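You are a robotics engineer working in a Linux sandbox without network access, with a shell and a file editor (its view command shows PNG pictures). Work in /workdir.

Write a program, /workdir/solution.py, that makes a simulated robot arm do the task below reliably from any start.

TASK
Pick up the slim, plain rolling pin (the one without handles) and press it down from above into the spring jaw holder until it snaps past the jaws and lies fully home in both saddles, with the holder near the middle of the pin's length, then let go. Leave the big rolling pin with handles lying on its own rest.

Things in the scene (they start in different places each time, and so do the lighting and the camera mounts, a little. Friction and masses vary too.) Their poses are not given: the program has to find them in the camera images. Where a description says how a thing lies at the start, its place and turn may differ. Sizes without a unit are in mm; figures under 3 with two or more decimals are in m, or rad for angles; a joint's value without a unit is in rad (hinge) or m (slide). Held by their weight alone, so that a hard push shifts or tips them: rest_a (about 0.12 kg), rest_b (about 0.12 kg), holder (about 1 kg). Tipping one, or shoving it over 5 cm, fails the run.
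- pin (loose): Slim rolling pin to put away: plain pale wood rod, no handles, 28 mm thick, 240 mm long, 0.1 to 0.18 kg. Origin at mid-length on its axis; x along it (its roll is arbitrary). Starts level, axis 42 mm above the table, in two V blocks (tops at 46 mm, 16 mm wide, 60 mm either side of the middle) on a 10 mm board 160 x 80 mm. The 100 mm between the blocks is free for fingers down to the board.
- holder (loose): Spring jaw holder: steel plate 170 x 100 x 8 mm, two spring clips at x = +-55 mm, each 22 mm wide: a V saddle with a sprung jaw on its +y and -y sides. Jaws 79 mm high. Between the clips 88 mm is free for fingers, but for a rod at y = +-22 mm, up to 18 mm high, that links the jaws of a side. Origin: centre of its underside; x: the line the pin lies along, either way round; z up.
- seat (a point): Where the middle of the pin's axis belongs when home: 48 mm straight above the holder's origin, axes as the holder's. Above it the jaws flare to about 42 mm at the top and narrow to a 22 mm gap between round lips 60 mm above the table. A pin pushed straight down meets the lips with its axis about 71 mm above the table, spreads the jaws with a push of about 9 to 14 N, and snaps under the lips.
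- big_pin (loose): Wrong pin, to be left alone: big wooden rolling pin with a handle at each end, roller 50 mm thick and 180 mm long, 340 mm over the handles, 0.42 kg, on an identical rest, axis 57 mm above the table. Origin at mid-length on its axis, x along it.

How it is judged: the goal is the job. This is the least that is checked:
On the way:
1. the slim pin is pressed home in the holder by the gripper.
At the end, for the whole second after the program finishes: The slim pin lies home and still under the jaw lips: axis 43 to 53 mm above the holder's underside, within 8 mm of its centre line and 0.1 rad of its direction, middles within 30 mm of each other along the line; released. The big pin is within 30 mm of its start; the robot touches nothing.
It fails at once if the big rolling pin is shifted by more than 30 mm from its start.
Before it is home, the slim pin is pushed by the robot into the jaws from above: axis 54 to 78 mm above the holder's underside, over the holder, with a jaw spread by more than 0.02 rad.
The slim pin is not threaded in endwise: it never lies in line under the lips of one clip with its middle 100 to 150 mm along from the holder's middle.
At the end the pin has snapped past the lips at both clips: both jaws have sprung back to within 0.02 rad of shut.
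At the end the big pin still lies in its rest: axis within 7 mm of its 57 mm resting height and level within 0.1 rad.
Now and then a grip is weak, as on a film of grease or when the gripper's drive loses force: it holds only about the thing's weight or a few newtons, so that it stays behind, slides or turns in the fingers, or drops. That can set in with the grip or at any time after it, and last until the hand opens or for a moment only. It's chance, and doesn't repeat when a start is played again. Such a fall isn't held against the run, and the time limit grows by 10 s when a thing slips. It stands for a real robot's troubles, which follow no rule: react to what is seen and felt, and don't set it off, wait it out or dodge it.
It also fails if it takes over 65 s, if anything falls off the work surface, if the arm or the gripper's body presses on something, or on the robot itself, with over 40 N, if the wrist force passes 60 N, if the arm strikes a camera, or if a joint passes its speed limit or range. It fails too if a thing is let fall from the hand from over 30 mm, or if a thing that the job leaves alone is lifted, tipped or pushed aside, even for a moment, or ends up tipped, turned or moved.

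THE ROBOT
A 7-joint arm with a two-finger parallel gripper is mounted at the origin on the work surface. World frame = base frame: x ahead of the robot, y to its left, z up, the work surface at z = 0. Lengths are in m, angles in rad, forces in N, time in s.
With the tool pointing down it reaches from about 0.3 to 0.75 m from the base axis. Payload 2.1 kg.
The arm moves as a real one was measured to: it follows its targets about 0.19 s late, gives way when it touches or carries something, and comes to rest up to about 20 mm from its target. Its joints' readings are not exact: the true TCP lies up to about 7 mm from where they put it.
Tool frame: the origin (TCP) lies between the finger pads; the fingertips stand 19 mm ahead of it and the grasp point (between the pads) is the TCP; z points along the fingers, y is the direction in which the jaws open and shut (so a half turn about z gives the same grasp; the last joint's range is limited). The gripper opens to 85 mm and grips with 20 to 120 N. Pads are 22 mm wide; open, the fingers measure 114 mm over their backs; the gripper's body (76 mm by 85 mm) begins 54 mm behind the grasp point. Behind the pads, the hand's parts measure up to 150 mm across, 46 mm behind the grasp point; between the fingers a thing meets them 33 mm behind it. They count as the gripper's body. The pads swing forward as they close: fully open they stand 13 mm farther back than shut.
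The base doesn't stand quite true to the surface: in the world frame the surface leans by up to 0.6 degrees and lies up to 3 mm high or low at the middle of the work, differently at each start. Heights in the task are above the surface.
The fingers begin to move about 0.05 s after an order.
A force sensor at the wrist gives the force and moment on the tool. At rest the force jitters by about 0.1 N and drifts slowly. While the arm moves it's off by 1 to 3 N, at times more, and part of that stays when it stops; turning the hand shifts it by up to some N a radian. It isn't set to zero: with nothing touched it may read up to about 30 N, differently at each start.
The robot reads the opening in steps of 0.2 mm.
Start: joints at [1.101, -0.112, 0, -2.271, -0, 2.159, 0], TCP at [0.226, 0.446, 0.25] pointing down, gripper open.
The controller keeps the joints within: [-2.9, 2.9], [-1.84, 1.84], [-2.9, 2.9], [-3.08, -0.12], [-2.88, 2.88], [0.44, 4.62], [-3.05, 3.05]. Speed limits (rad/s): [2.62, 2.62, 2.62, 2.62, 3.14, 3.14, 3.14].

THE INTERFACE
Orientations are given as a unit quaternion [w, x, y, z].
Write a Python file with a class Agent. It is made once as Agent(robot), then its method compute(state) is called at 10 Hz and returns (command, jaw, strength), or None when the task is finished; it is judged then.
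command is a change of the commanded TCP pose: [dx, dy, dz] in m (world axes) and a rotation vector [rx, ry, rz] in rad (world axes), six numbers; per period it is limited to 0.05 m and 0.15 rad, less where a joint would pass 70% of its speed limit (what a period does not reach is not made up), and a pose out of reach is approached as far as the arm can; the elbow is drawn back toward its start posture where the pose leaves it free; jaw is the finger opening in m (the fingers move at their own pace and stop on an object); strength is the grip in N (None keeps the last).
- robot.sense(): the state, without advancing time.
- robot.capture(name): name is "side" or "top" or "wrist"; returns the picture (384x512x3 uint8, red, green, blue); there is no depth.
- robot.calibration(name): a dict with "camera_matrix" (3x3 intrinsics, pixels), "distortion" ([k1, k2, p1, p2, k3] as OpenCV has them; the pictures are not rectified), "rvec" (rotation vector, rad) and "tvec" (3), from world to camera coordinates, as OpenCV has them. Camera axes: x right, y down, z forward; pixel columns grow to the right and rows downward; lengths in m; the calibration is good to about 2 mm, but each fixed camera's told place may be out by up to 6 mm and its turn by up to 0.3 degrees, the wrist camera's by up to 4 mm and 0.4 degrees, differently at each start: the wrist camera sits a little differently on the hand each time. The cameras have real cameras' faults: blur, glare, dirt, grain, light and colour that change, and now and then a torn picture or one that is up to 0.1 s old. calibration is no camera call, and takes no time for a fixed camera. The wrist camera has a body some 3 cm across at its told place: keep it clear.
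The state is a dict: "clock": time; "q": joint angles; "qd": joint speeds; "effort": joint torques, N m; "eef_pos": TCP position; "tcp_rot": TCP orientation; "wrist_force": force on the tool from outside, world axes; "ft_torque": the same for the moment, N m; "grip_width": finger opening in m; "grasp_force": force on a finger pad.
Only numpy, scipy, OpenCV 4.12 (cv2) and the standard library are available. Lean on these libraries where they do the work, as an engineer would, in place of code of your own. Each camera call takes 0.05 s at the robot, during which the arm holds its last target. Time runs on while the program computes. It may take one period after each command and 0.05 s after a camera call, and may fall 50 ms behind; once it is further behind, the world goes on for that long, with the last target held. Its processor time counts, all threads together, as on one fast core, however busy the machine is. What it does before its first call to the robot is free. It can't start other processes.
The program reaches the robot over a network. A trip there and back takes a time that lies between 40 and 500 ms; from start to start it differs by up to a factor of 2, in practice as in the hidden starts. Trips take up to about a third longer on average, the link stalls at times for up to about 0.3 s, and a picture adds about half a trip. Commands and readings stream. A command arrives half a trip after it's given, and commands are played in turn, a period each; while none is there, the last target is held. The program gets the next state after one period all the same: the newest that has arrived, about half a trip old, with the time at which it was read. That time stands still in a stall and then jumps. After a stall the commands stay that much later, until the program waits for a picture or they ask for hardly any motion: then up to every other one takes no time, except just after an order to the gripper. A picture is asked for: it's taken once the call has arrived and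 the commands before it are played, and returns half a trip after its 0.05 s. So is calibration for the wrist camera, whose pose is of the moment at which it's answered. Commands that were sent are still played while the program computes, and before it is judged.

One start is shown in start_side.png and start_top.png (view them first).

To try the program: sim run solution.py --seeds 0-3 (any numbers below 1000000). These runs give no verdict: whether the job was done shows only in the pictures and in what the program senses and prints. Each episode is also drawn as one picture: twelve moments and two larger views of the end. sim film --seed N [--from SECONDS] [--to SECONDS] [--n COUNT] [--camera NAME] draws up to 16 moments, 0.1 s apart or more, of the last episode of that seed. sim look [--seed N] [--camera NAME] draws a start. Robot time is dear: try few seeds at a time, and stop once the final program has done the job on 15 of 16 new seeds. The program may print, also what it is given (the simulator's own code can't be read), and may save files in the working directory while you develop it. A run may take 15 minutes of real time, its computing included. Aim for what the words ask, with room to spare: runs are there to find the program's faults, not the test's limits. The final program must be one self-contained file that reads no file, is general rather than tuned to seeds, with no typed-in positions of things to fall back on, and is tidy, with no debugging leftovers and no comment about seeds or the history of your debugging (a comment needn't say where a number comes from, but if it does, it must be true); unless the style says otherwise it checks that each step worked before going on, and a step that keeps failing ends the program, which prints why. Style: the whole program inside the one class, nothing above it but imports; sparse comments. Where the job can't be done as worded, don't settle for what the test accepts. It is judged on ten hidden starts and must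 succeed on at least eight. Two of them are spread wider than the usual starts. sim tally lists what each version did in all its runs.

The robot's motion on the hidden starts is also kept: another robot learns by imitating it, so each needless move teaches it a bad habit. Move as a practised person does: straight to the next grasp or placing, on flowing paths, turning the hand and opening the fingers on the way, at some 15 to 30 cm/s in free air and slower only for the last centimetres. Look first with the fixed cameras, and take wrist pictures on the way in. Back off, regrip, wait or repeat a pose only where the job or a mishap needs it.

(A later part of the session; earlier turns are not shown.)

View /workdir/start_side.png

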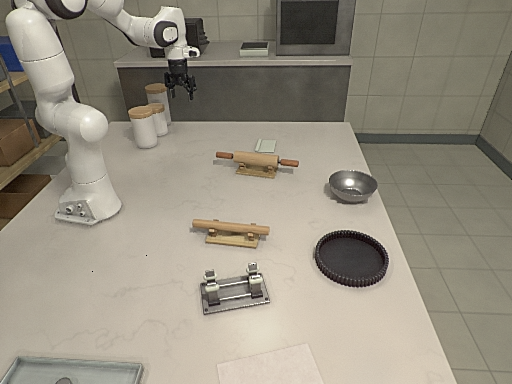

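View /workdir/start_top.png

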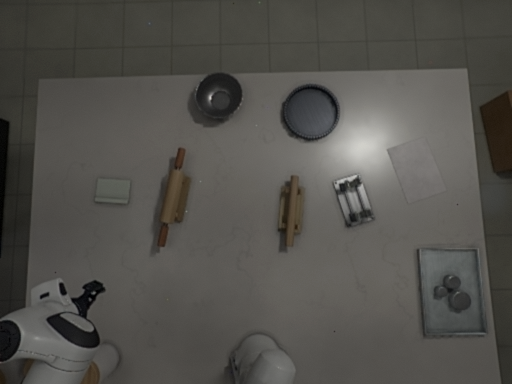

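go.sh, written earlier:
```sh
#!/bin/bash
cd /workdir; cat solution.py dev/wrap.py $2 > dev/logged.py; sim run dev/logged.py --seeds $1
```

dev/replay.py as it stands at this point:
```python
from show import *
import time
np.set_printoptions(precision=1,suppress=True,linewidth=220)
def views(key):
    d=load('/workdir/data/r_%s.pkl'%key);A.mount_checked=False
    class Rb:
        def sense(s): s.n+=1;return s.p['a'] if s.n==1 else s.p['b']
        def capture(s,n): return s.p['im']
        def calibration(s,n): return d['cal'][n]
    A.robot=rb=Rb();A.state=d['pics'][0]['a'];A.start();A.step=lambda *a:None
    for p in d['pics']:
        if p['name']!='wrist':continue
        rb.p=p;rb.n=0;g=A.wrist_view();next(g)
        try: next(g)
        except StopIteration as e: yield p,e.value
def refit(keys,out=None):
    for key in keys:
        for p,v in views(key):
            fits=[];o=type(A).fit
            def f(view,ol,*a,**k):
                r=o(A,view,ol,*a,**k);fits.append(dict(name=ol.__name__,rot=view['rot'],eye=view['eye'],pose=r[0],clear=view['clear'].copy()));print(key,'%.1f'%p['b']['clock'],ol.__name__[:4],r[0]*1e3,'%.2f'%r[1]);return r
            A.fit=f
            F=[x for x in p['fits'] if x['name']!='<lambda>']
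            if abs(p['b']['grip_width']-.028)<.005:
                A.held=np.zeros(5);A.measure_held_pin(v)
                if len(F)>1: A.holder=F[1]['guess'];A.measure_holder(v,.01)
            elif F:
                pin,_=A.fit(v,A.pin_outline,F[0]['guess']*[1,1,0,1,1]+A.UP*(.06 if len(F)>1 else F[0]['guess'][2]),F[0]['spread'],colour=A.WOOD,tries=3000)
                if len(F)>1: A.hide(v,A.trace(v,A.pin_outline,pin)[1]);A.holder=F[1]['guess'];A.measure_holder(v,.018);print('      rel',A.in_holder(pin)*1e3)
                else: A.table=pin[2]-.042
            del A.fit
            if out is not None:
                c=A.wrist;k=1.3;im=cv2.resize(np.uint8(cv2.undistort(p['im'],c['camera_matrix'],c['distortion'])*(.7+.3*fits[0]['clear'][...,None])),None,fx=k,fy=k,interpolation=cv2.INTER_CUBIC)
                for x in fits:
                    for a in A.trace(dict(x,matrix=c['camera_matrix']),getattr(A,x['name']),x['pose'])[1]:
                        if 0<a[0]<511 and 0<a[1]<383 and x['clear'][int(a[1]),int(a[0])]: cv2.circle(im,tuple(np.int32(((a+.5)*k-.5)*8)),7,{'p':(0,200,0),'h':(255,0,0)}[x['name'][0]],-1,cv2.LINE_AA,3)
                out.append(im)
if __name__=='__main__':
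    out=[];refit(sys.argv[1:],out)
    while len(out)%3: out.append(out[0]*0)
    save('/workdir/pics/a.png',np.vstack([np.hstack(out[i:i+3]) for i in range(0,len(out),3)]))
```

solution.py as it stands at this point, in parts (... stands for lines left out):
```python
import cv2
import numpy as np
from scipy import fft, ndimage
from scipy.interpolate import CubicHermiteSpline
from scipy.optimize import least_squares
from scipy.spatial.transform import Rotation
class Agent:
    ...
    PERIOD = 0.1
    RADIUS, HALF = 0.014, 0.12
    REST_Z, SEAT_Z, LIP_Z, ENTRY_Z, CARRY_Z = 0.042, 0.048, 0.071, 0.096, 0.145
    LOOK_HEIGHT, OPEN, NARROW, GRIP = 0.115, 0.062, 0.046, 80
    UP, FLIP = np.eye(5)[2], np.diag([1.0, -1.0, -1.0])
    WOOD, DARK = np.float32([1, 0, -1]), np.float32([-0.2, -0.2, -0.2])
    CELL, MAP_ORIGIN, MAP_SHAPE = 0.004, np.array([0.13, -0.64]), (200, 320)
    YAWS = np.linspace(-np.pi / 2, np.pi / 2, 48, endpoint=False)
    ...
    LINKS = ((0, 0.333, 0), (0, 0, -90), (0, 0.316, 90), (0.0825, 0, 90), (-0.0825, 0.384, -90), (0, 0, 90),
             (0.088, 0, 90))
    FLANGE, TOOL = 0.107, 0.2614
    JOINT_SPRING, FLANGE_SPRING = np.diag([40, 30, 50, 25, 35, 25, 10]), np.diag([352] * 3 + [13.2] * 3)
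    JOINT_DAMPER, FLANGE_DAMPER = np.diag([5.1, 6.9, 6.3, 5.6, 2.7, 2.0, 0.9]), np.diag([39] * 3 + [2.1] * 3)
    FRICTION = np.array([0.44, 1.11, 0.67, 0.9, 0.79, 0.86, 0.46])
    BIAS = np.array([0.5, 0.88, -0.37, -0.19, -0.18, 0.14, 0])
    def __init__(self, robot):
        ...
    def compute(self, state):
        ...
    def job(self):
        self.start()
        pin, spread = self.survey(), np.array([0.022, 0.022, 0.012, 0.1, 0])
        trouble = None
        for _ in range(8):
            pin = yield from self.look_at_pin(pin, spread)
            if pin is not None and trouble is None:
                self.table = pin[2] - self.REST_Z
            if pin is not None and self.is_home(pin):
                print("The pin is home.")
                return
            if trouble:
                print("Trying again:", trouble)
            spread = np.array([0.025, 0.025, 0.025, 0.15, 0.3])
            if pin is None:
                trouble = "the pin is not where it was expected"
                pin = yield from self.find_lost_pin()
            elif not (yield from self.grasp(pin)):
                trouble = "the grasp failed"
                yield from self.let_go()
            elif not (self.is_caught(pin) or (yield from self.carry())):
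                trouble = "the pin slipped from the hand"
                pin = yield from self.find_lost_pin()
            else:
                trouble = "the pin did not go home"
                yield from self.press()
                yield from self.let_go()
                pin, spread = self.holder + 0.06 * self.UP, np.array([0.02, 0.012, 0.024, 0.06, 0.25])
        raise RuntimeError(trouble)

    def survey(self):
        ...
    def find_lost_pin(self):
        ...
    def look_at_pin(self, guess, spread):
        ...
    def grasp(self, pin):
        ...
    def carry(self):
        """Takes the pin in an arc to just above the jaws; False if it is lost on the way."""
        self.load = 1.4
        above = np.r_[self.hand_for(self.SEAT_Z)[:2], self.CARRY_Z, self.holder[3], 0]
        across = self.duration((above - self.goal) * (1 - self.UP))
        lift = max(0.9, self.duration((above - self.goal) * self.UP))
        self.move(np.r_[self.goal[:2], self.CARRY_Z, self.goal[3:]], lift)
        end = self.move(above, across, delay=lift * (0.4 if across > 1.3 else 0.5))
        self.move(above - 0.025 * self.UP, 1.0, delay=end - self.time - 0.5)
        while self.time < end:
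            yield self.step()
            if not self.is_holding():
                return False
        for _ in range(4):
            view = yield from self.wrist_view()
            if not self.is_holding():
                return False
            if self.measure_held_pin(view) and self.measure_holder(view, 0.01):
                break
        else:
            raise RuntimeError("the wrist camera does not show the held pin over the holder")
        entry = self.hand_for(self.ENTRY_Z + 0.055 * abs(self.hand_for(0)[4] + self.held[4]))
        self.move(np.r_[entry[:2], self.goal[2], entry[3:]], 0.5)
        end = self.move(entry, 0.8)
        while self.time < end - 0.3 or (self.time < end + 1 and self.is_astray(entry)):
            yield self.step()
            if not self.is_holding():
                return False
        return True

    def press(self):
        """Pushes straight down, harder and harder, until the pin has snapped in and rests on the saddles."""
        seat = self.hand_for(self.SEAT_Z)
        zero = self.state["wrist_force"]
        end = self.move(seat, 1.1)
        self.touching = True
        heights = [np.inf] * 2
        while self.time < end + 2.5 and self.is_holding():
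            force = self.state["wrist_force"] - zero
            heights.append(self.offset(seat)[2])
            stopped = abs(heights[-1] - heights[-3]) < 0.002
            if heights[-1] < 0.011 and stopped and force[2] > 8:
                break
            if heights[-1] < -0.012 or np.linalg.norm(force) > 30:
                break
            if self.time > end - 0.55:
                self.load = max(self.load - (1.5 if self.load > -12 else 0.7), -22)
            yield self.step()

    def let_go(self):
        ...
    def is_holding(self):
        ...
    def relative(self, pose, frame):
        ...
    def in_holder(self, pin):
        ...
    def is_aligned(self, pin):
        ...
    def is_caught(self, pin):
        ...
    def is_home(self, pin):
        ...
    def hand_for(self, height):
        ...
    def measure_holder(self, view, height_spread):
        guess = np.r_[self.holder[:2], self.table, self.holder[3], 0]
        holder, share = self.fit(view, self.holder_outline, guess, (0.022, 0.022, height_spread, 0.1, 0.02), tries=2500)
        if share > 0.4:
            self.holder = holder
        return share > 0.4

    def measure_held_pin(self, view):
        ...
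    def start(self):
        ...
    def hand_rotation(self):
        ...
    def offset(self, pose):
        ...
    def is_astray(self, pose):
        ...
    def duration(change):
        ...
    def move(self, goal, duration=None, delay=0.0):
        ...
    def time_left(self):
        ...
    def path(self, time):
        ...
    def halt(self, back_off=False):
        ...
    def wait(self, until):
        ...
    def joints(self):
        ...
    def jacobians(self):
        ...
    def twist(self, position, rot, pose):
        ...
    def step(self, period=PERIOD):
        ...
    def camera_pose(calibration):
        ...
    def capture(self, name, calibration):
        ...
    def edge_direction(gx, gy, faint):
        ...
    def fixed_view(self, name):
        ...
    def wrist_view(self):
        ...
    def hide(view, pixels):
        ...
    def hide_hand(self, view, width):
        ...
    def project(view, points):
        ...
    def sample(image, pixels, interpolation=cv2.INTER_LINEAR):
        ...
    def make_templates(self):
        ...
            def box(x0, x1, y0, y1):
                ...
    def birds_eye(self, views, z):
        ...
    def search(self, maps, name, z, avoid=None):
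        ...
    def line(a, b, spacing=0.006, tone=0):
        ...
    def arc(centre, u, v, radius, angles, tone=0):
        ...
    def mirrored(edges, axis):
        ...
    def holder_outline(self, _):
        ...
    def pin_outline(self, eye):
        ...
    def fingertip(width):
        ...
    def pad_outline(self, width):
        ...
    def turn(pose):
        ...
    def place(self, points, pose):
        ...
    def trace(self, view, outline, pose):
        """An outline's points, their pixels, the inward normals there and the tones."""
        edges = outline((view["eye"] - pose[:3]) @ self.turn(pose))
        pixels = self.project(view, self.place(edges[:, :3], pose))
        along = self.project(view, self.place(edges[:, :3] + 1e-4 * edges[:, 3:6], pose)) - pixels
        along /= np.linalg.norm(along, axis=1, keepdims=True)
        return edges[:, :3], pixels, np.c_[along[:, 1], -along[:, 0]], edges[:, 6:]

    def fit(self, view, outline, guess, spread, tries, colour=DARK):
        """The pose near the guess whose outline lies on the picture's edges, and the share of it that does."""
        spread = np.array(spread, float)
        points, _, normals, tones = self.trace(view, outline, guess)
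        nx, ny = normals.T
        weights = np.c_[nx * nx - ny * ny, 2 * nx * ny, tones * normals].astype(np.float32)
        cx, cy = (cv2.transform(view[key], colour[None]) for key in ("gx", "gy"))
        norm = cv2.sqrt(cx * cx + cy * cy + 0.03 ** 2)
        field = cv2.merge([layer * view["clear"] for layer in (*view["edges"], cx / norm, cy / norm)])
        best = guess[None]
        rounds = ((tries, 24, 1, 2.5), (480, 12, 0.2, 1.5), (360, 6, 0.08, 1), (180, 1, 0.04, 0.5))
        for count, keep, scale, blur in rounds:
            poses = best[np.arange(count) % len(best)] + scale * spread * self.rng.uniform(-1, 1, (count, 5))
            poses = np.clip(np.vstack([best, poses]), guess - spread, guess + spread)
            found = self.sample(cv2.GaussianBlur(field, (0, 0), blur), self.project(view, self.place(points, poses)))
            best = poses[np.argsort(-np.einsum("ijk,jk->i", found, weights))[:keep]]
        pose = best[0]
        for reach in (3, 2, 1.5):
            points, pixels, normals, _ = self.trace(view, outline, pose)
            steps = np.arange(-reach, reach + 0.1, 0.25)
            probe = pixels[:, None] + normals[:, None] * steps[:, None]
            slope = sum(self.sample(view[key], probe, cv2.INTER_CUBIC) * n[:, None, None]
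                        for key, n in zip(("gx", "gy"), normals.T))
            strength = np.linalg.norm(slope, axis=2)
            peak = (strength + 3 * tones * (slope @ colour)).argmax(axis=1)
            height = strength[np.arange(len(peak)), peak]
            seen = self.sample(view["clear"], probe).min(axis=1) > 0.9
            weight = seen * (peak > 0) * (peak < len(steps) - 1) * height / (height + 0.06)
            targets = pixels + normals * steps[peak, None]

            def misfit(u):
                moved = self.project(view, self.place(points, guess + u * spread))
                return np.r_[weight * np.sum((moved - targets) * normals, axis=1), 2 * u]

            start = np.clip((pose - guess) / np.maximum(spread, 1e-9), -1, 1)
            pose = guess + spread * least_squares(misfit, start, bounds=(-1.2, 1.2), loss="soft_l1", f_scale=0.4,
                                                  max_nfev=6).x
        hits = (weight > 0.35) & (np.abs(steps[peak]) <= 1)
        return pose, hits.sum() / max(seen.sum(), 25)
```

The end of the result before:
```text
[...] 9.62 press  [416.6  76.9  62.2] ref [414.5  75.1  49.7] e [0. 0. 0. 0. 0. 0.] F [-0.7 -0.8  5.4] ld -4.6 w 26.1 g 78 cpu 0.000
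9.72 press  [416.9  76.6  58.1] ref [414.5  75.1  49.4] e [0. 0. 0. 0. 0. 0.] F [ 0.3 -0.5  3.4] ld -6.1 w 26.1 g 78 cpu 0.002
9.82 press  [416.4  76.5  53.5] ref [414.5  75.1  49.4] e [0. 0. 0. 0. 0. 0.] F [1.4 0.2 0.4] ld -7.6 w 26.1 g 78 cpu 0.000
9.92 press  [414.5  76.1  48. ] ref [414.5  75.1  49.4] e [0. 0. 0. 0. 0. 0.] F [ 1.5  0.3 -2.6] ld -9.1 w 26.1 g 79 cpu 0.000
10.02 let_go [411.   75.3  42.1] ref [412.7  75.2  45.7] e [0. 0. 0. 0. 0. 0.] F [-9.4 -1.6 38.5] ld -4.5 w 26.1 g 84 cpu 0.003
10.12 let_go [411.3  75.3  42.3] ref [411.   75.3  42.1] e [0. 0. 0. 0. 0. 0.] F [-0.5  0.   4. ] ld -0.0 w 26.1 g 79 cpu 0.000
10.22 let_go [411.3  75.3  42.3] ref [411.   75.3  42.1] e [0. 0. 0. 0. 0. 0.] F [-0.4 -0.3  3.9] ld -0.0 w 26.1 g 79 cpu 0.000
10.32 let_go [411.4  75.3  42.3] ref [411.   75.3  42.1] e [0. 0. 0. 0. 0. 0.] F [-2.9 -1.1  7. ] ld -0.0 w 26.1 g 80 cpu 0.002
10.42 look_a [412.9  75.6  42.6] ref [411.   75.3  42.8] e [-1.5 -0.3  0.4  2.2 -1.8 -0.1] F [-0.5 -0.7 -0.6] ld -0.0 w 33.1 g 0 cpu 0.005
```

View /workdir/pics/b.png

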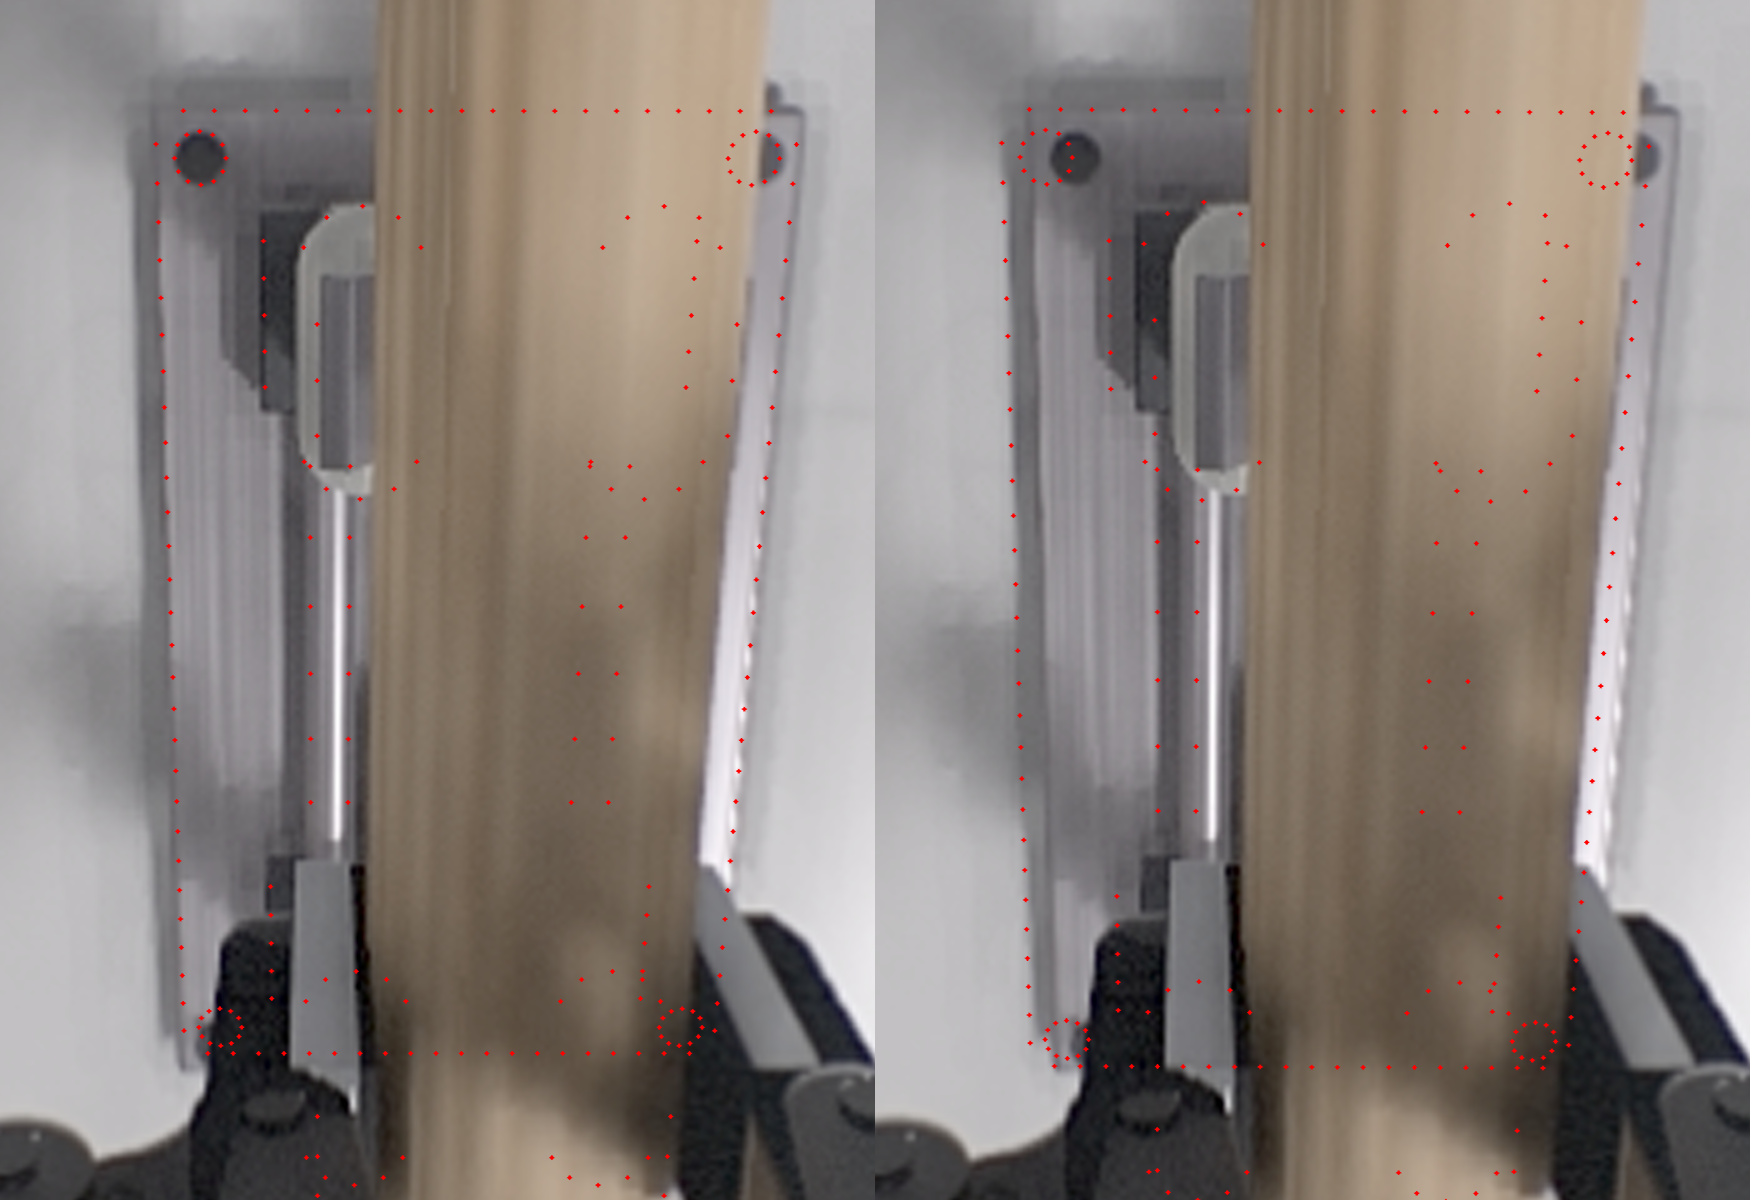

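```bash
cd /workdir; cat > dev/ed.py <<'E'
s=open('/workdir/solution.py').read()
def rep(a,b):
    global s
    assert s.count(a)>=1,a
    s=s.replace(a,b)
def between(a,b,new):
    global s
    i=s.index(a);j=s.index(b,i);s=s[:i]+new+s[j:]
def done(): open('/workdir/solution.py','w').write(s)
E
cd dev; python3 - <<'E'
from ed import *
import ed
i=ed.s.index("    def fit(self")
ed.s=ed.s[:i]+'''    def fit(self, view, outline, guess, spread, tries, colour=DARK):
        """The pose near the guess whose outline lies on the picture's edges, and the share of it that does."""
        spread = np.array(spread, float)
        pose = self.fit_roughly(view, outline, guess, spread, tries, colour)
        for reach in (2.5, 1.5):
            points, pixels, normals, tones = self.trace(view, outline, pose)
            steps = np.arange(-reach, reach + 0.1, 0.25)
            probe = pixels[:, None] + normals[:, None] * steps[:, None]
            slope = sum(self.sample(view[key], probe, cv2.INTER_CUBIC) * n[:, None, None]
                        for key, n in zip(("gx", "gy"), normals.T))
            strength = np.linalg.norm(slope, axis=2)
            peak = (strength + 3 * tones * (slope @ colour)).argmax(axis=1)
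            height = strength[np.arange(len(peak)), peak]
            seen = self.sample(view["clear"], probe).min(axis=1) > 0.9
            weight = seen * (peak > 0) * (peak < len(steps) - 1) * height / (height + 0.06)
            targets = pixels + normals * steps[peak, None]

            def misfit(u):
                moved = self.project(view, self.place(points, guess + u * spread))
                return np.r_[weight * np.sum((moved - targets) * normals, axis=1), 2 * u]

            start = np.clip((pose - guess) / np.maximum(spread, 1e-9), -1, 1)
            pose = guess + spread * least_squares(misfit, start, bounds=(-1.2, 1.2), loss="soft_l1", f_scale=0.4,
                                                  max_nfev=6).x
        hits = (weight > 0.3) & (np.abs(steps[peak]) <= 1)
        return pose, hits.sum() / max(seen.sum(), 25)

    def fit_roughly(self, view, outline, guess, spread, tries, colour):
        """Random poses, of which the best climb on their own through ever sharper edge maps."""
        points, _, normals, tones = self.trace(view, outline, guess)
        points = np.float32(np.c_[points, np.ones(len(points))].T)
        nx, ny = normals.T
        weights = np.float32(np.c_[nx * nx - ny * ny, 2 * nx * ny, tones * normals]).ravel()
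        cx, cy = (cv2.transform(view[key], colour[None]) for key in ("gx", "gy"))
        norm = cv2.sqrt(cx * cx + cy * cy + 0.03 ** 2)
        field = cv2.merge([layer * view["clear"] for layer in (*view["edges"], cx / norm, cy / norm)])

        def rate(poses, blur):
            placed = np.dstack([self.turn(poses), poses[:, :3] - view["eye"]])
            x, y, z = np.float32(view["matrix"] @ view["rot"].T @ placed).swapaxes(0, 1) @ points
            found = cv2.remap(cv2.GaussianBlur(field, (0, 0), blur), x / z, y / z, cv2.INTER_LINEAR)
            return np.einsum("ij,j->i", found.reshape(len(poses), -1), weights)

        poses = guess + spread * self.rng.uniform(-1, 1, (tries, 5))
        scores = rate(poses, 2)
        for parents, children, scale, blur in ((60, 20, 0.2, 1.4), (40, 24, 0.12, 1), (20, 30, 0.07, 0.7),
                                               (6, 50, 0.04, 0.5)):
            jumps = scale * spread * self.rng.uniform(-1, 1, (parents, children, 5))
            jumps[:, 0] = 0
            poses = np.clip(poses[np.argsort(-scores)[:parents], None] + jumps, guess - spread, guess + spread)
            scores = rate(poses.reshape(-1, 5), blur).reshape(parents, children)
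            poses, scores = poses[np.arange(parents), scores.argmax(axis=1)], scores.max(axis=1)
        return poses[scores.argmax()]
'''
rep('''            pin = yield from self.look_at_pin(pin, spread)
            if pin is not None and trouble is None:
                self.table = pin[2] - self.REST_Z
''','''            guess, pin = pin, (yield from self.look_at_pin(pin, spread))
            if pin is not None and trouble is None:
                # Much of the fixed cameras' error at the pin is the same at the holder.
                self.table = pin[2] - self.REST_Z
                self.holder += (pin - guess) * (1, 1, 1, 0.5, 0)
''')
rep("self.measure_holder(view, 0.01)","self.measure_holder(view, 0.012)")
rep("(0.022, 0.022, height_spread, 0.1, 0.02)","(0.018, 0.018, height_spread, 0.08, 0.02)")
rep("        end = self.move(entry, 0.8)\n        while self.time < end - 0.3 or","        end = self.move(entry, 0.9)\n        while self.time < end - 0.5 or")
rep('''        end = self.move(seat, 1.1)
        self.touching = True
''','''        end = self.move(seat, 1.2)
''')
rep('''            if self.time > end - 0.55:
''','''            self.touching = self.time > end - 0.6
            if self.touching:
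''')
done()
E
sed -i 's/measure_holder(v,.01)/measure_holder(v,.012)/' replay.py
cat > stab.py <<'E'
from replay import *
import time
for key in sys.argv[1:]:
    for p,v in views(key):
        F=[x for x in p['fits'] if x['name']!='<lambda>'];res=[];t=time.process_time();clear=v['clear'].copy()
        for i in range(10):
            v['clear'][:]=clear;o=A.rng.uniform(-1,1,5)*[.006,.006,.003,.03,0];r=[]
            if abs(p['b']['grip_width']-.028)<.005:
                A.held=np.zeros(5);A.measure_held_pin(v);r=[A.held]
                if len(F)>1: A.holder=F[1]['pose']+o;A.measure_holder(v,.012);r.append(A.holder)
            elif F:
                pin,_=A.fit(v,A.pin_outline,F[0]['guess']+o,F[0]['spread'],colour=A.WOOD,tries=3000);r=[pin]
                if len(F)>1: A.hide(v,A.trace(v,A.pin_outline,pin)[1]);A.holder=F[1]['pose']+o;A.measure_holder(v,.018);r.append(A.holder)
                else: A.table=pin[2]-.042
            res.append(np.ravel(r))
        res=np.array(res)*1e3;m=np.median(res,0)
        print(key,'%4.1f'%p['b']['clock'],'%.3f'%((time.process_time()-t)/10),'dev',np.abs(res-m).max(0),'med',m)
E
python3 stab.py 9e921 afbbd f5006 ba9e5 fb7a1
```

```text
9e921  4.2 0.210 dev [0.  0.  0.1 0.1 0. ] med [548.2  26.4  43.    7.9   0. ]
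9e921  8.1 0.361 dev [0.  0.2 0.5 1.5 5.2 0.1 0.1 0.5 0.5 3.2] med [   0.    -0.1    2.7    1.9   -2.3  588.8  219.5   -1.1 -305.9  -10.8]
9e921 14.1 0.340 dev [0.1 0.1 0.2 0.3 3.  0.  0.1 0.3 0.6 2.3] med [ 591.2  218.9   51.4 -305.8   -4.2  590.6  219.5    2.7 -306.   -11.4]
afbbd  3.7 0.150 dev [0.  0.  0.  0.2 0. ] med [ 562.5  116.1   39.1 -128.4    0. ]
afbbd  7.5 0.361 dev [0.  0.  0.2 0.2 1.8 0.2 0.1 0.3 1.1 0.8] med [  0.    0.5  -2.7   5.7  27.5 599.1 -94.3  -5.9 248.9  -2.7]
afbbd 11.3 0.338 dev [0.2 0.1 0.2 0.2 1.8 0.1 0.  0.1 0.3 0.9] med [596.  -95.2  45.7 240.4  -1.7 599.8 -95.   -0.7 241.1   1.6]
f5006  4.1 0.142 dev [0.  0.  0.1 0.1 0. ] med [ 596.4   90.1   40.7 -197.     0. ]
f5006  8.8 0.356 dev [0.  0.  0.3 0.2 3.4 0.5 0.4 1.4 1.3 8.6] med [   0.     0.1   -3.4    1.2    9.6  625.3 -232.7   -7.6 -266.5  -13.3]
f5006 12.6 0.335 dev [0.  0.  0.2 0.4 1.8 0.1 0.  0.4 0.6 1.4] med [ 621.2 -231.6   46.3 -262.8  -11.   625.8 -233.    -2.3 -259.4   -3.6]
ba9e5  3.9 0.153 dev [0.  0.  0.  0.1 0. ] med [640.9 156.2  40.7 -87.5   0. ]
ba9e5  8.0 0.385 dev [ 0.   0.   0.6  0.5 11.8  0.1  0.   0.5  1.7  5.5] med [  0.    0.   -1.5  -1.7  -3.7 419.3  78.6 -11.5  29.5  -2.7]
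ba9e5 11.6 0.361 dev [0.1 0.  0.3 0.3 2.6 0.  0.  0.3 0.7 0.8] med [410.8  73.9  42.9  29.5  -5.7 419.6  74.   -9.3  25.5 -23.9]
fb7a1  4.5 0.133 dev [0.  0.  0.1 0.1 0. ] med [ 571.4  -80.1   42.3 -179.8    0. ]
fb7a1  8.6 0.355 dev [0.  0.  0.1 0.2 1.6 0.2 0.1 0.8 0.8 3.2] med [   0.    -0.1    0.9    0.9   -0.   571.6 -331.9    0.  -273.2   -0.2]
fb7a1 12.3 0.369 dev [0.  0.  0.2 0.3 2.2 0.  0.  0.1 0.2 1.2] med [ 570.6 -332.8   48.8 -267.3   -4.   572.7 -334.2    1.9 -266.6    0.9]
```

```bash
cd /workdir/dev; python3 -m cProfile -s tottime stab.py 9e921 | head -30; OPENBLAS_NUM_THREADS=1 python3 stab.py 9e921
```

```text
9e921  4.2 0.206 dev [0.  0.  0.1 0.1 0. ] med [548.2  26.4  43.    7.9   0. ]
9e921  8.1 0.391 dev [0.  0.2 0.5 1.5 5.2 0.1 0.1 0.5 0.5 3.2] med [   0.    -0.1    2.7    1.9   -2.3  588.8  219.5   -1.1 -305.9  -10.8]
9e921 14.1 0.391 dev [0.1 0.1 0.2 0.3 3.  0.  0.1 0.3 0.6 2.3] med [ 591.2  218.9   51.4 -305.8   -4.2  590.6  219.5    2.7 -306.   -11.4]
         1074670 function calls (1057158 primitive calls) in 3.267 seconds

   Ordered by: internal time

   ncalls  tottime  percall  cumtime  percall filename:lineno(function)
      561    0.705    0.001    0.705    0.001 {remap}
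      258    0.469    0.002    0.469    0.002 {GaussianBlur}
     3664    0.237    0.000    0.257    0.000 solution.py:589(turn)
      255    0.150    0.001    1.579    0.006 solution.py:641(rate)
       51    0.126    0.002    1.834    0.036 solution.py:631(fit_roughly)
      255    0.081    0.000    0.081    0.000 {built-in method numpy._core._multiarray_umath.c_einsum}
    98/95    0.062    0.001    0.066    0.001 {built-in method _imp.create_dynamic}
      528    0.060    0.000    0.060    0.000 {built-in method marshal.loads}
     5004    0.058    0.000    0.079    0.000 _index_tricks_impl.py:344(__getitem__)
      114    0.037    0.000    0.037    0.000 {transform}
     3257    0.035    0.000    0.035    0.000 solution.py:462(project)
     8643    0.032    0.000    0.032    0.000 {method 'reduce' of 'numpy.ufunc' objects}
     3236    0.026    0.000    0.088    0.000 solution.py:593(place)
       51    0.025    0.000    0.025    0.000 {merge}
       51    0.023    0.000    2.505    0.049 solution.py:604(fit)
     2890    0.022    0.000    0.194    0.000 solution.py:621(misfit)
     1050    0.021    0.000    0.021    0.000 {method 'read' of '_io.BufferedReader' objects}
    98/60    0.020    0.000    0.339    0.006 {built-in method _imp.exec_dynamic}
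    97617    0.020    0.000    0.022    0.000 {built-in method builtins.isinstance}
      102    0.019    0.000    0.390    0.004 trf.py:206(trf_bounds)
       43    0.017    0.000    0.017    0.000 {built-in method builtins.compile}
      379    0.016    0.000    0.032    0.000 _decomp_svd.py:16(svd)
9e921  4.2 0.046 dev [0.  0.  0.1 0.1 0. ] med [548.2  26.4  43.    7.9   0. ]
9e921  8.1 0.102 dev [0.  0.2 0.5 1.5 5.2 0.1 0.1 0.5 0.5 3.2] med [   0.    -0.1    2.7    1.9   -2.3  588.8  219.5   -1.1 -305.9  -10.8]
9e921 14.1 0.087 dev [0.1 0.1 0.2 0.3 3.  0.  0.1 0.3 0.6 2.3] med [ 591.2  218.9   51.4 -305.8   -4.2  590.6  219.5    2.7 -306.   -11.4]
```

```bash
cd /workdir/dev; python3 - <<'E'
from ed import *
rep('''np.float32(view["matrix"] @ view["rot"].T @ placed).swapaxes(0, 1) @ points''','''(np.float32(view["matrix"] @ view["rot"].T @ placed) @ points).swapaxes(0, 1)''')
done()
E
python3 stab.py 9e921; ./go.sh 5-12 > /tmp/o; cut -c1-130 /tmp/o | grep -v drawn;  python3 show.py 0.66 $(grep -o 'key .....' /tmp/o | cut -c5-)
```

View /workdir/pics/a.png

```text
9e921  4.2 0.060 dev [0.  0.  0.1 0.1 0. ] med [548.2  26.4  43.    7.9   0. ]
9e921  8.1 0.111 dev [0.  0.2 0.5 1.5 5.2 0.1 0.1 0.5 0.5 3.2] med [   0.    -0.1    2.7    1.9   -2.3  588.8  219.5   -1.1 -305.9  -10.8]
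9e921 14.1 0.089 dev [0.1 0.1 0.2 0.3 3.  0.  0.1 0.3 0.6 2.3] med [ 591.2  218.9   51.4 -305.8   -4.2  590.6  219.5    2.7 -306.   -11.4]
seed 5: ran (17.09 s, 0.47 s of it while the program computed)
  peaks (forces smoothed over 0.04 s; joint_speed as a share of its limit): {'wrist_N': 21.41, 'joint_speed': 0.27}
  printed:
       search pin [ 0.5532 -0.3227  0.042  -0.2618  0.    ] 0.85
       search holder [ 0.4931  0.3314  0.     -0.1344  0.    ] 0.79
    key fcf1d
    0.56 look_at_pin
       fit <lambd   [-0.0021  0.0005 -0.0008  0.      0.    ] d [-0.0021  0.0005 -0.0008  0.      0.    ] 0.78
       fit pin_ou   [ 0.5557 -0.3276  0.0367 -0.2887  0.    ] d [ 0.0025 -0.0049 -0.0053 -0.0269  0.    ] 0.95
    5.66 grasp
    7.42 carry
       fit pin_ou   [ 0.      0.0005 -0.0046  0.0025  0.0161] d [ 0.      0.0005 -0.0046  0.0025  0.0161] 0.84
       fit holder   [ 0.5005  0.3354 -0.003  -0.1473 -0.0138] d [ 0.0049  0.0089  0.0023  0.0006 -0.0138] 0.88
    12.47 press
    13.97 let_go
    14.47 look_at_pin
       fit pin_ou   [ 0.5025  0.3336  0.0511 -0.153   0.0108] d [ 0.0021 -0.0018 -0.0059 -0.0057  0.0245] 0.77
       fit holder   [ 0.5018  0.3341  0.     -0.1552 -0.024 ] d [ 0.0013 -0.0013  0.0053 -0.0079 -0.024 ] 0.69
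    The pin is home.
    15.62 
    trip 0.140
seed 6: ran (16.6 s, 0.35 s of it while the program computed)
  peaks (forces smoothed over 0.04 s; joint_speed as a share of its limit): {'wrist_N': 21.82, 'joint_speed': 0.26}
  printed:
       search pin [ 0.5343 -0.2935  0.042   0.1171  0.    ] 0.85
       search holder [ 0.4701  0.3139  0.     -0.0567  0.    ] 0.87
    key f4abb
    0.59 look_at_pin
       fit <lambd   [0.0008 0.0008 0.0037 0.     0.    ] d [0.0008 0.0008 0.0037 0.     0.    ] 0.78
       fit pin_ou   [ 0.5345 -0.3047  0.0414  0.0913  0.    ] d [ 0.0002 -0.0112 -0.0006 -0.0258  0.    ] 0.91
    5.51 grasp
    7.26 carry
       fit pin_ou   [ 0.     -0.0002  0.002  -0.0024  0.0082] d [ 0.     -0.0002  0.002  -0.0024  0.0082] 0.97
       fit holder   [ 0.4774  0.3154  0.0019 -0.0976 -0.0093] d [ 0.0071  0.0127  0.0025 -0.028  -0.0093] 0.84
    12.08 press
    13.38 let_go
    13.88 look_at_pin
       fit pin_ou   [ 0.479   0.3153  0.0476 -0.1004 -0.0334] d [ 0.0016 -0.0001 -0.0143 -0.0028 -0.024 ] 0.78
       fit holder   [ 0.4793  0.3149  0.0027 -0.0967 -0.0049] d [ 0.0019 -0.0005  0.0033  0.0009 -0.0049] 0.78
    The pin is home.
    15.14 
    trip 0.141
seed 7: ran (13.69 s, 0.47 s of it while the program computed)
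  peaks (forces smoothed over 0.04 s; joint_speed as a share of its limit): {'wrist_N': 16.66, 'joint_speed': 0.29}
  printed:
       search pin [ 0.4459 -0.0426  0.042   0.3878  0.    ] 0.86
       search holder [ 0.5841  0.323   0.     -0.1509  0.    ] 0.54
    key 78b43
    0.42 look_at_pin
       fit <lambd   [ 0.0009 -0.0017  0.0021  0.      0.    ] d [ 0.0009 -0.0017  0.0021  0.      0.    ] 0.77
       fit pin_ou   [ 0.4524 -0.0458  0.0406  0.3611  0.    ] d [ 0.0065 -0.0032 -0.0014 -0.0266  0.    ] 0.84
    4.03 grasp
    5.72 carry
       fit pin_ou   [ 0.     -0.0007  0.003  -0.0116 -0.0587] d [ 0.     -0.0007  0.003  -0.0116 -0.0587] 0.95
       fit holder   [ 0.597   0.3232  0.0005 -0.1895 -0.0001] d [ 0.0065  0.0034  0.0019 -0.0252 -0.0001] 0.68
    9.39 press
    10.59 let_go
    10.99 look_at_pin
       fit pin_ou   [ 0.599   0.3235  0.0494 -0.1781 -0.0152] d [ 0.002   0.0003 -0.0111  0.0113 -0.0151] 0.78
       fit holder   [ 0.5981  0.3239 -0.0005 -0.1798 -0.0208] d [ 0.0011  0.0006  0.0009  0.0097 -0.0208] 0.72
    The pin is home.
    12.28 
    trip 0.148
seed 8: ran (13.57 s, 0.47 s of it while the program computed)
  peaks (forces smoothed over 0.04 s; joint_speed as a share of its limit): {'wrist_N': 20.89, 'joint_speed': 0.19}
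  printed:
       search pin [0.3972 0.3482 0.042  0.3641 0.    ] 0.74
       search holder [ 0.5363 -0.1744  0.      0.1563  0.    ] 0.78
    key 93e19
    0.53 look_at_pin
       fit <lambd   [ 0.0019 -0.0019  0.002   0.      0.    ] d [ 0.0019 -0.0019  0.002   0.      0.    ] 0.95
       fit pin_ou   [0.4029 0.3536 0.0392 0.35   0.    ] d [ 0.0057  0.0053 -0.0028 -0.0141  0.    ] 0.83
    2.67 grasp
    4.47 carry
       fit pin_ou   [ 0.     -0.0001  0.0013 -0.0022 -0.0119] d [ 0.     -0.0001  0.0013 -0.0022 -0.0119] 0.95
       fit holder   [ 0.539  -0.1725 -0.0025  0.1446  0.0039] d [-0.003  -0.0035  0.0002 -0.0047  0.0039] 0.75
    8.89 press
    10.39 let_go
    10.89 look_at_pin
       fit pin_ou   [ 0.539  -0.1739  0.0452  0.145  -0.0187] d [-0.     -0.0014 -0.0123  0.0004 -0.0226] 0.75
       fit holder   [ 0.5408 -0.174   0.0008  0.1482  0.004 ] d [ 0.0018 -0.0015  0.0036  0.0036  0.004 ] 0.76
    The pin is home.
    12.13 
    trip 0.125
seed 9: ran (13.23 s, 0.37 s of it while the program computed)
  peaks (forces smoothed over 0.04 s; joint_speed as a share of its limit): {'wrist_N': 22.18, 'joint_speed': 0.19}
  printed:
       search pin [ 0.5222 -0.01    0.042   0.2932  0.    ] 0.79
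       search holder [0.5719 0.1387 0.     0.1582 0.    ] 0.69
    key c8c1c
    0.50 look_at_pin
       fit <lambd   [0.0006 0.0011 0.0018 0.     0.    ] d [0.0006 0.0011 0.0018 0.     0.    ] 0.82
       fit pin_ou   [ 0.5271 -0.0151  0.0387  0.2743  0.    ] d [ 0.0049 -0.0051 -0.0033 -0.0189  0.    ] 0.83
    4.15 grasp
    5.90 carry
       fit pin_ou   [ 0.      0.0001 -0.0014 -0.0055 -0.0042] d [ 0.      0.0001 -0.0014 -0.0055 -0.0042] 0.66
       fit holder   [ 0.5756  0.1379 -0.0066  0.1485 -0.0009] d [-0.0012  0.0043 -0.0033 -0.0002 -0.0009] 0.79
    8.63 press
    10.13 let_go
    10.63 look_at_pin
       fit pin_ou   [0.5766 0.1366 0.047  0.1529 0.0086] d [ 0.001  -0.0013 -0.0064  0.0044  0.0095] 0.79
       fit holder   [ 0.5774  0.1367 -0.0037  0.1554 -0.0058] d [ 0.0018 -0.0012 -0.0004  0.0069 -0.0058] 0.78
    The pin is home.
    11.76 
    trip 0.121
seed 10: ran (13.01 s, 0.37 s of it while the program computed)
  peaks (forces smoothed over 0.04 s; joint_speed as a share of its limit): {'wrist_N': 20.8, 'joint_speed': 0.46}
  printed:
       search pin [0.5948 0.074  0.042  0.548  0.    ] 0.74
       search holder [ 0.5275  0.2803  0.     -0.2088  0.    ] 0.79
    key 89f3a
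    0.42 look_at_pin
       fit <lambd   [ 0.0029 -0.0031 -0.0005  0.      0.    ] d [ 0.0029 -0.0031 -0.0005  0.      0.    ] 0.70
       fit pin_ou   [0.602  0.0617 0.0408 0.5413 0.    ] d [ 0.0072 -0.0123 -0.0012 -0.0067  0.    ] 0.99
    3.92 grasp
    5.58 carry
       fit pin_ou   [ 0.     -0.      0.0012 -0.0026  0.003 ] d [ 0.     -0.      0.0012 -0.0026  0.003 ] 0.95
       fit holder   [ 0.5384  0.2777  0.0009 -0.2324 -0.0102] d [ 0.0037  0.0097  0.0021 -0.0202 -0.0102] 0.78
    8.47 press
    9.97 let_go
    10.38 look_at_pin
       fit pin_ou   [ 0.541   0.2768  0.0488 -0.2289 -0.0072] d [ 0.0025 -0.0009 -0.0121  0.0034  0.003 ] 0.84
       fit holder   [ 0.54    0.2769  0.0026 -0.2261  0.0002] d [ 0.0016 -0.0008  0.0038  0.0063  0.0002] 0.75
    The pin is home.
    11.57 
    trip 0.097
seed 11: ran (14.97 s, 0.33 s of it while the program computed)
  peaks (forces smoothed over 0.04 s; joint_speed as a share of its limit): {'wrist_N': 19.92, 'joint_speed': 0.22}
  printed:
       search pin [ 0.5241  0.3459  0.042  -0.2642  0.    ] 0.70
       search holder [ 0.4035 -0.3172  0.     -0.2928  0.    ] 0.49
    key 4f048
    0.62 look_at_pin
       fit <lambd   [0.004  0.0007 0.0006 0.     0.    ] d [0.004  0.0007 0.0006 0.     0.    ] 0.83
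       fit pin_ou   [ 0.5342  0.3454  0.0369 -0.2855  0.    ] d [ 0.0101 -0.0006 -0.0051 -0.0213  0.    ] 0.93
    3.45 grasp
    5.15 carry
       fit pin_ou   [ 0.     -0.0001 -0.001   0.     -0.0194] d [ 0.     -0.0001 -0.001   0.     -0.0194] 1.00
       fit holder   [ 0.4026 -0.323  -0.0055 -0.3059 -0.0061] d [-0.011  -0.0053 -0.0004 -0.0024 -0.0061] 0.77
    10.29 press
    11.79 let_go
    12.29 look_at_pin
       fit pin_ou   [ 0.4021 -0.3237  0.0446 -0.3056 -0.0127] d [-0.0005 -0.0006 -0.0098  0.0002 -0.0066] 0.80
       fit holder   [ 0.4041 -0.3246 -0.0016 -0.3039 -0.0051] d [ 0.0015 -0.0015  0.0035  0.0019 -0.0051] 0.75
    The pin is home.
    13.47 
    trip 0.153
seed 12: ran (12.68 s, 0.42 s of it while the program computed)
  peaks (forces smoothed over 0.04 s; joint_speed as a share of its limit): {'wrist_N': 18.07, 'joint_speed': 0.26}
  printed:
       search pin [ 0.4421  0.0185  0.042  -0.2428  0.    ] 0.80
       search holder [ 0.5536  0.1857  0.     -0.1766  0.    ] 0.82
    key 06318
    0.43 look_at_pin
       fit <lambd   [-0.0007 -0.0008  0.0042  0.      0.    ] d [-0.0007 -0.0008  0.0042  0.      0.    ] 0.72
       fit pin_ou   [ 0.4486  0.0106  0.0403 -0.27    0.    ] d [ 0.0065 -0.0078 -0.0017 -0.0272  0.    ] 0.77
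    3.79 grasp
    5.46 carry
       fit pin_ou   [ 0.     -0.0006  0.0016 -0.0097 -0.0464] d [ 0.     -0.0006  0.0016 -0.0097 -0.0464] 1.00
       fit holder   [ 0.5622  0.1772 -0.0043 -0.2098 -0.0095] d [ 0.0021 -0.0006 -0.0027 -0.0196 -0.0095] 0.78
    8.24 press
    9.63 let_go
    10.14 look_at_pin
       fit pin_ou   [ 0.564   0.1768  0.0483 -0.2039 -0.0244] d [ 0.0018 -0.0004 -0.0074  0.0059 -0.015 ] 0.63
       fit holder   [ 0.5643  0.1768 -0.0022 -0.2001 -0.024 ] d [ 0.0021 -0.0004 -0.0006  0.0098 -0.024 ] 0.70
    The pin is home.
    11.24 
    trip 0.102
8 run
```

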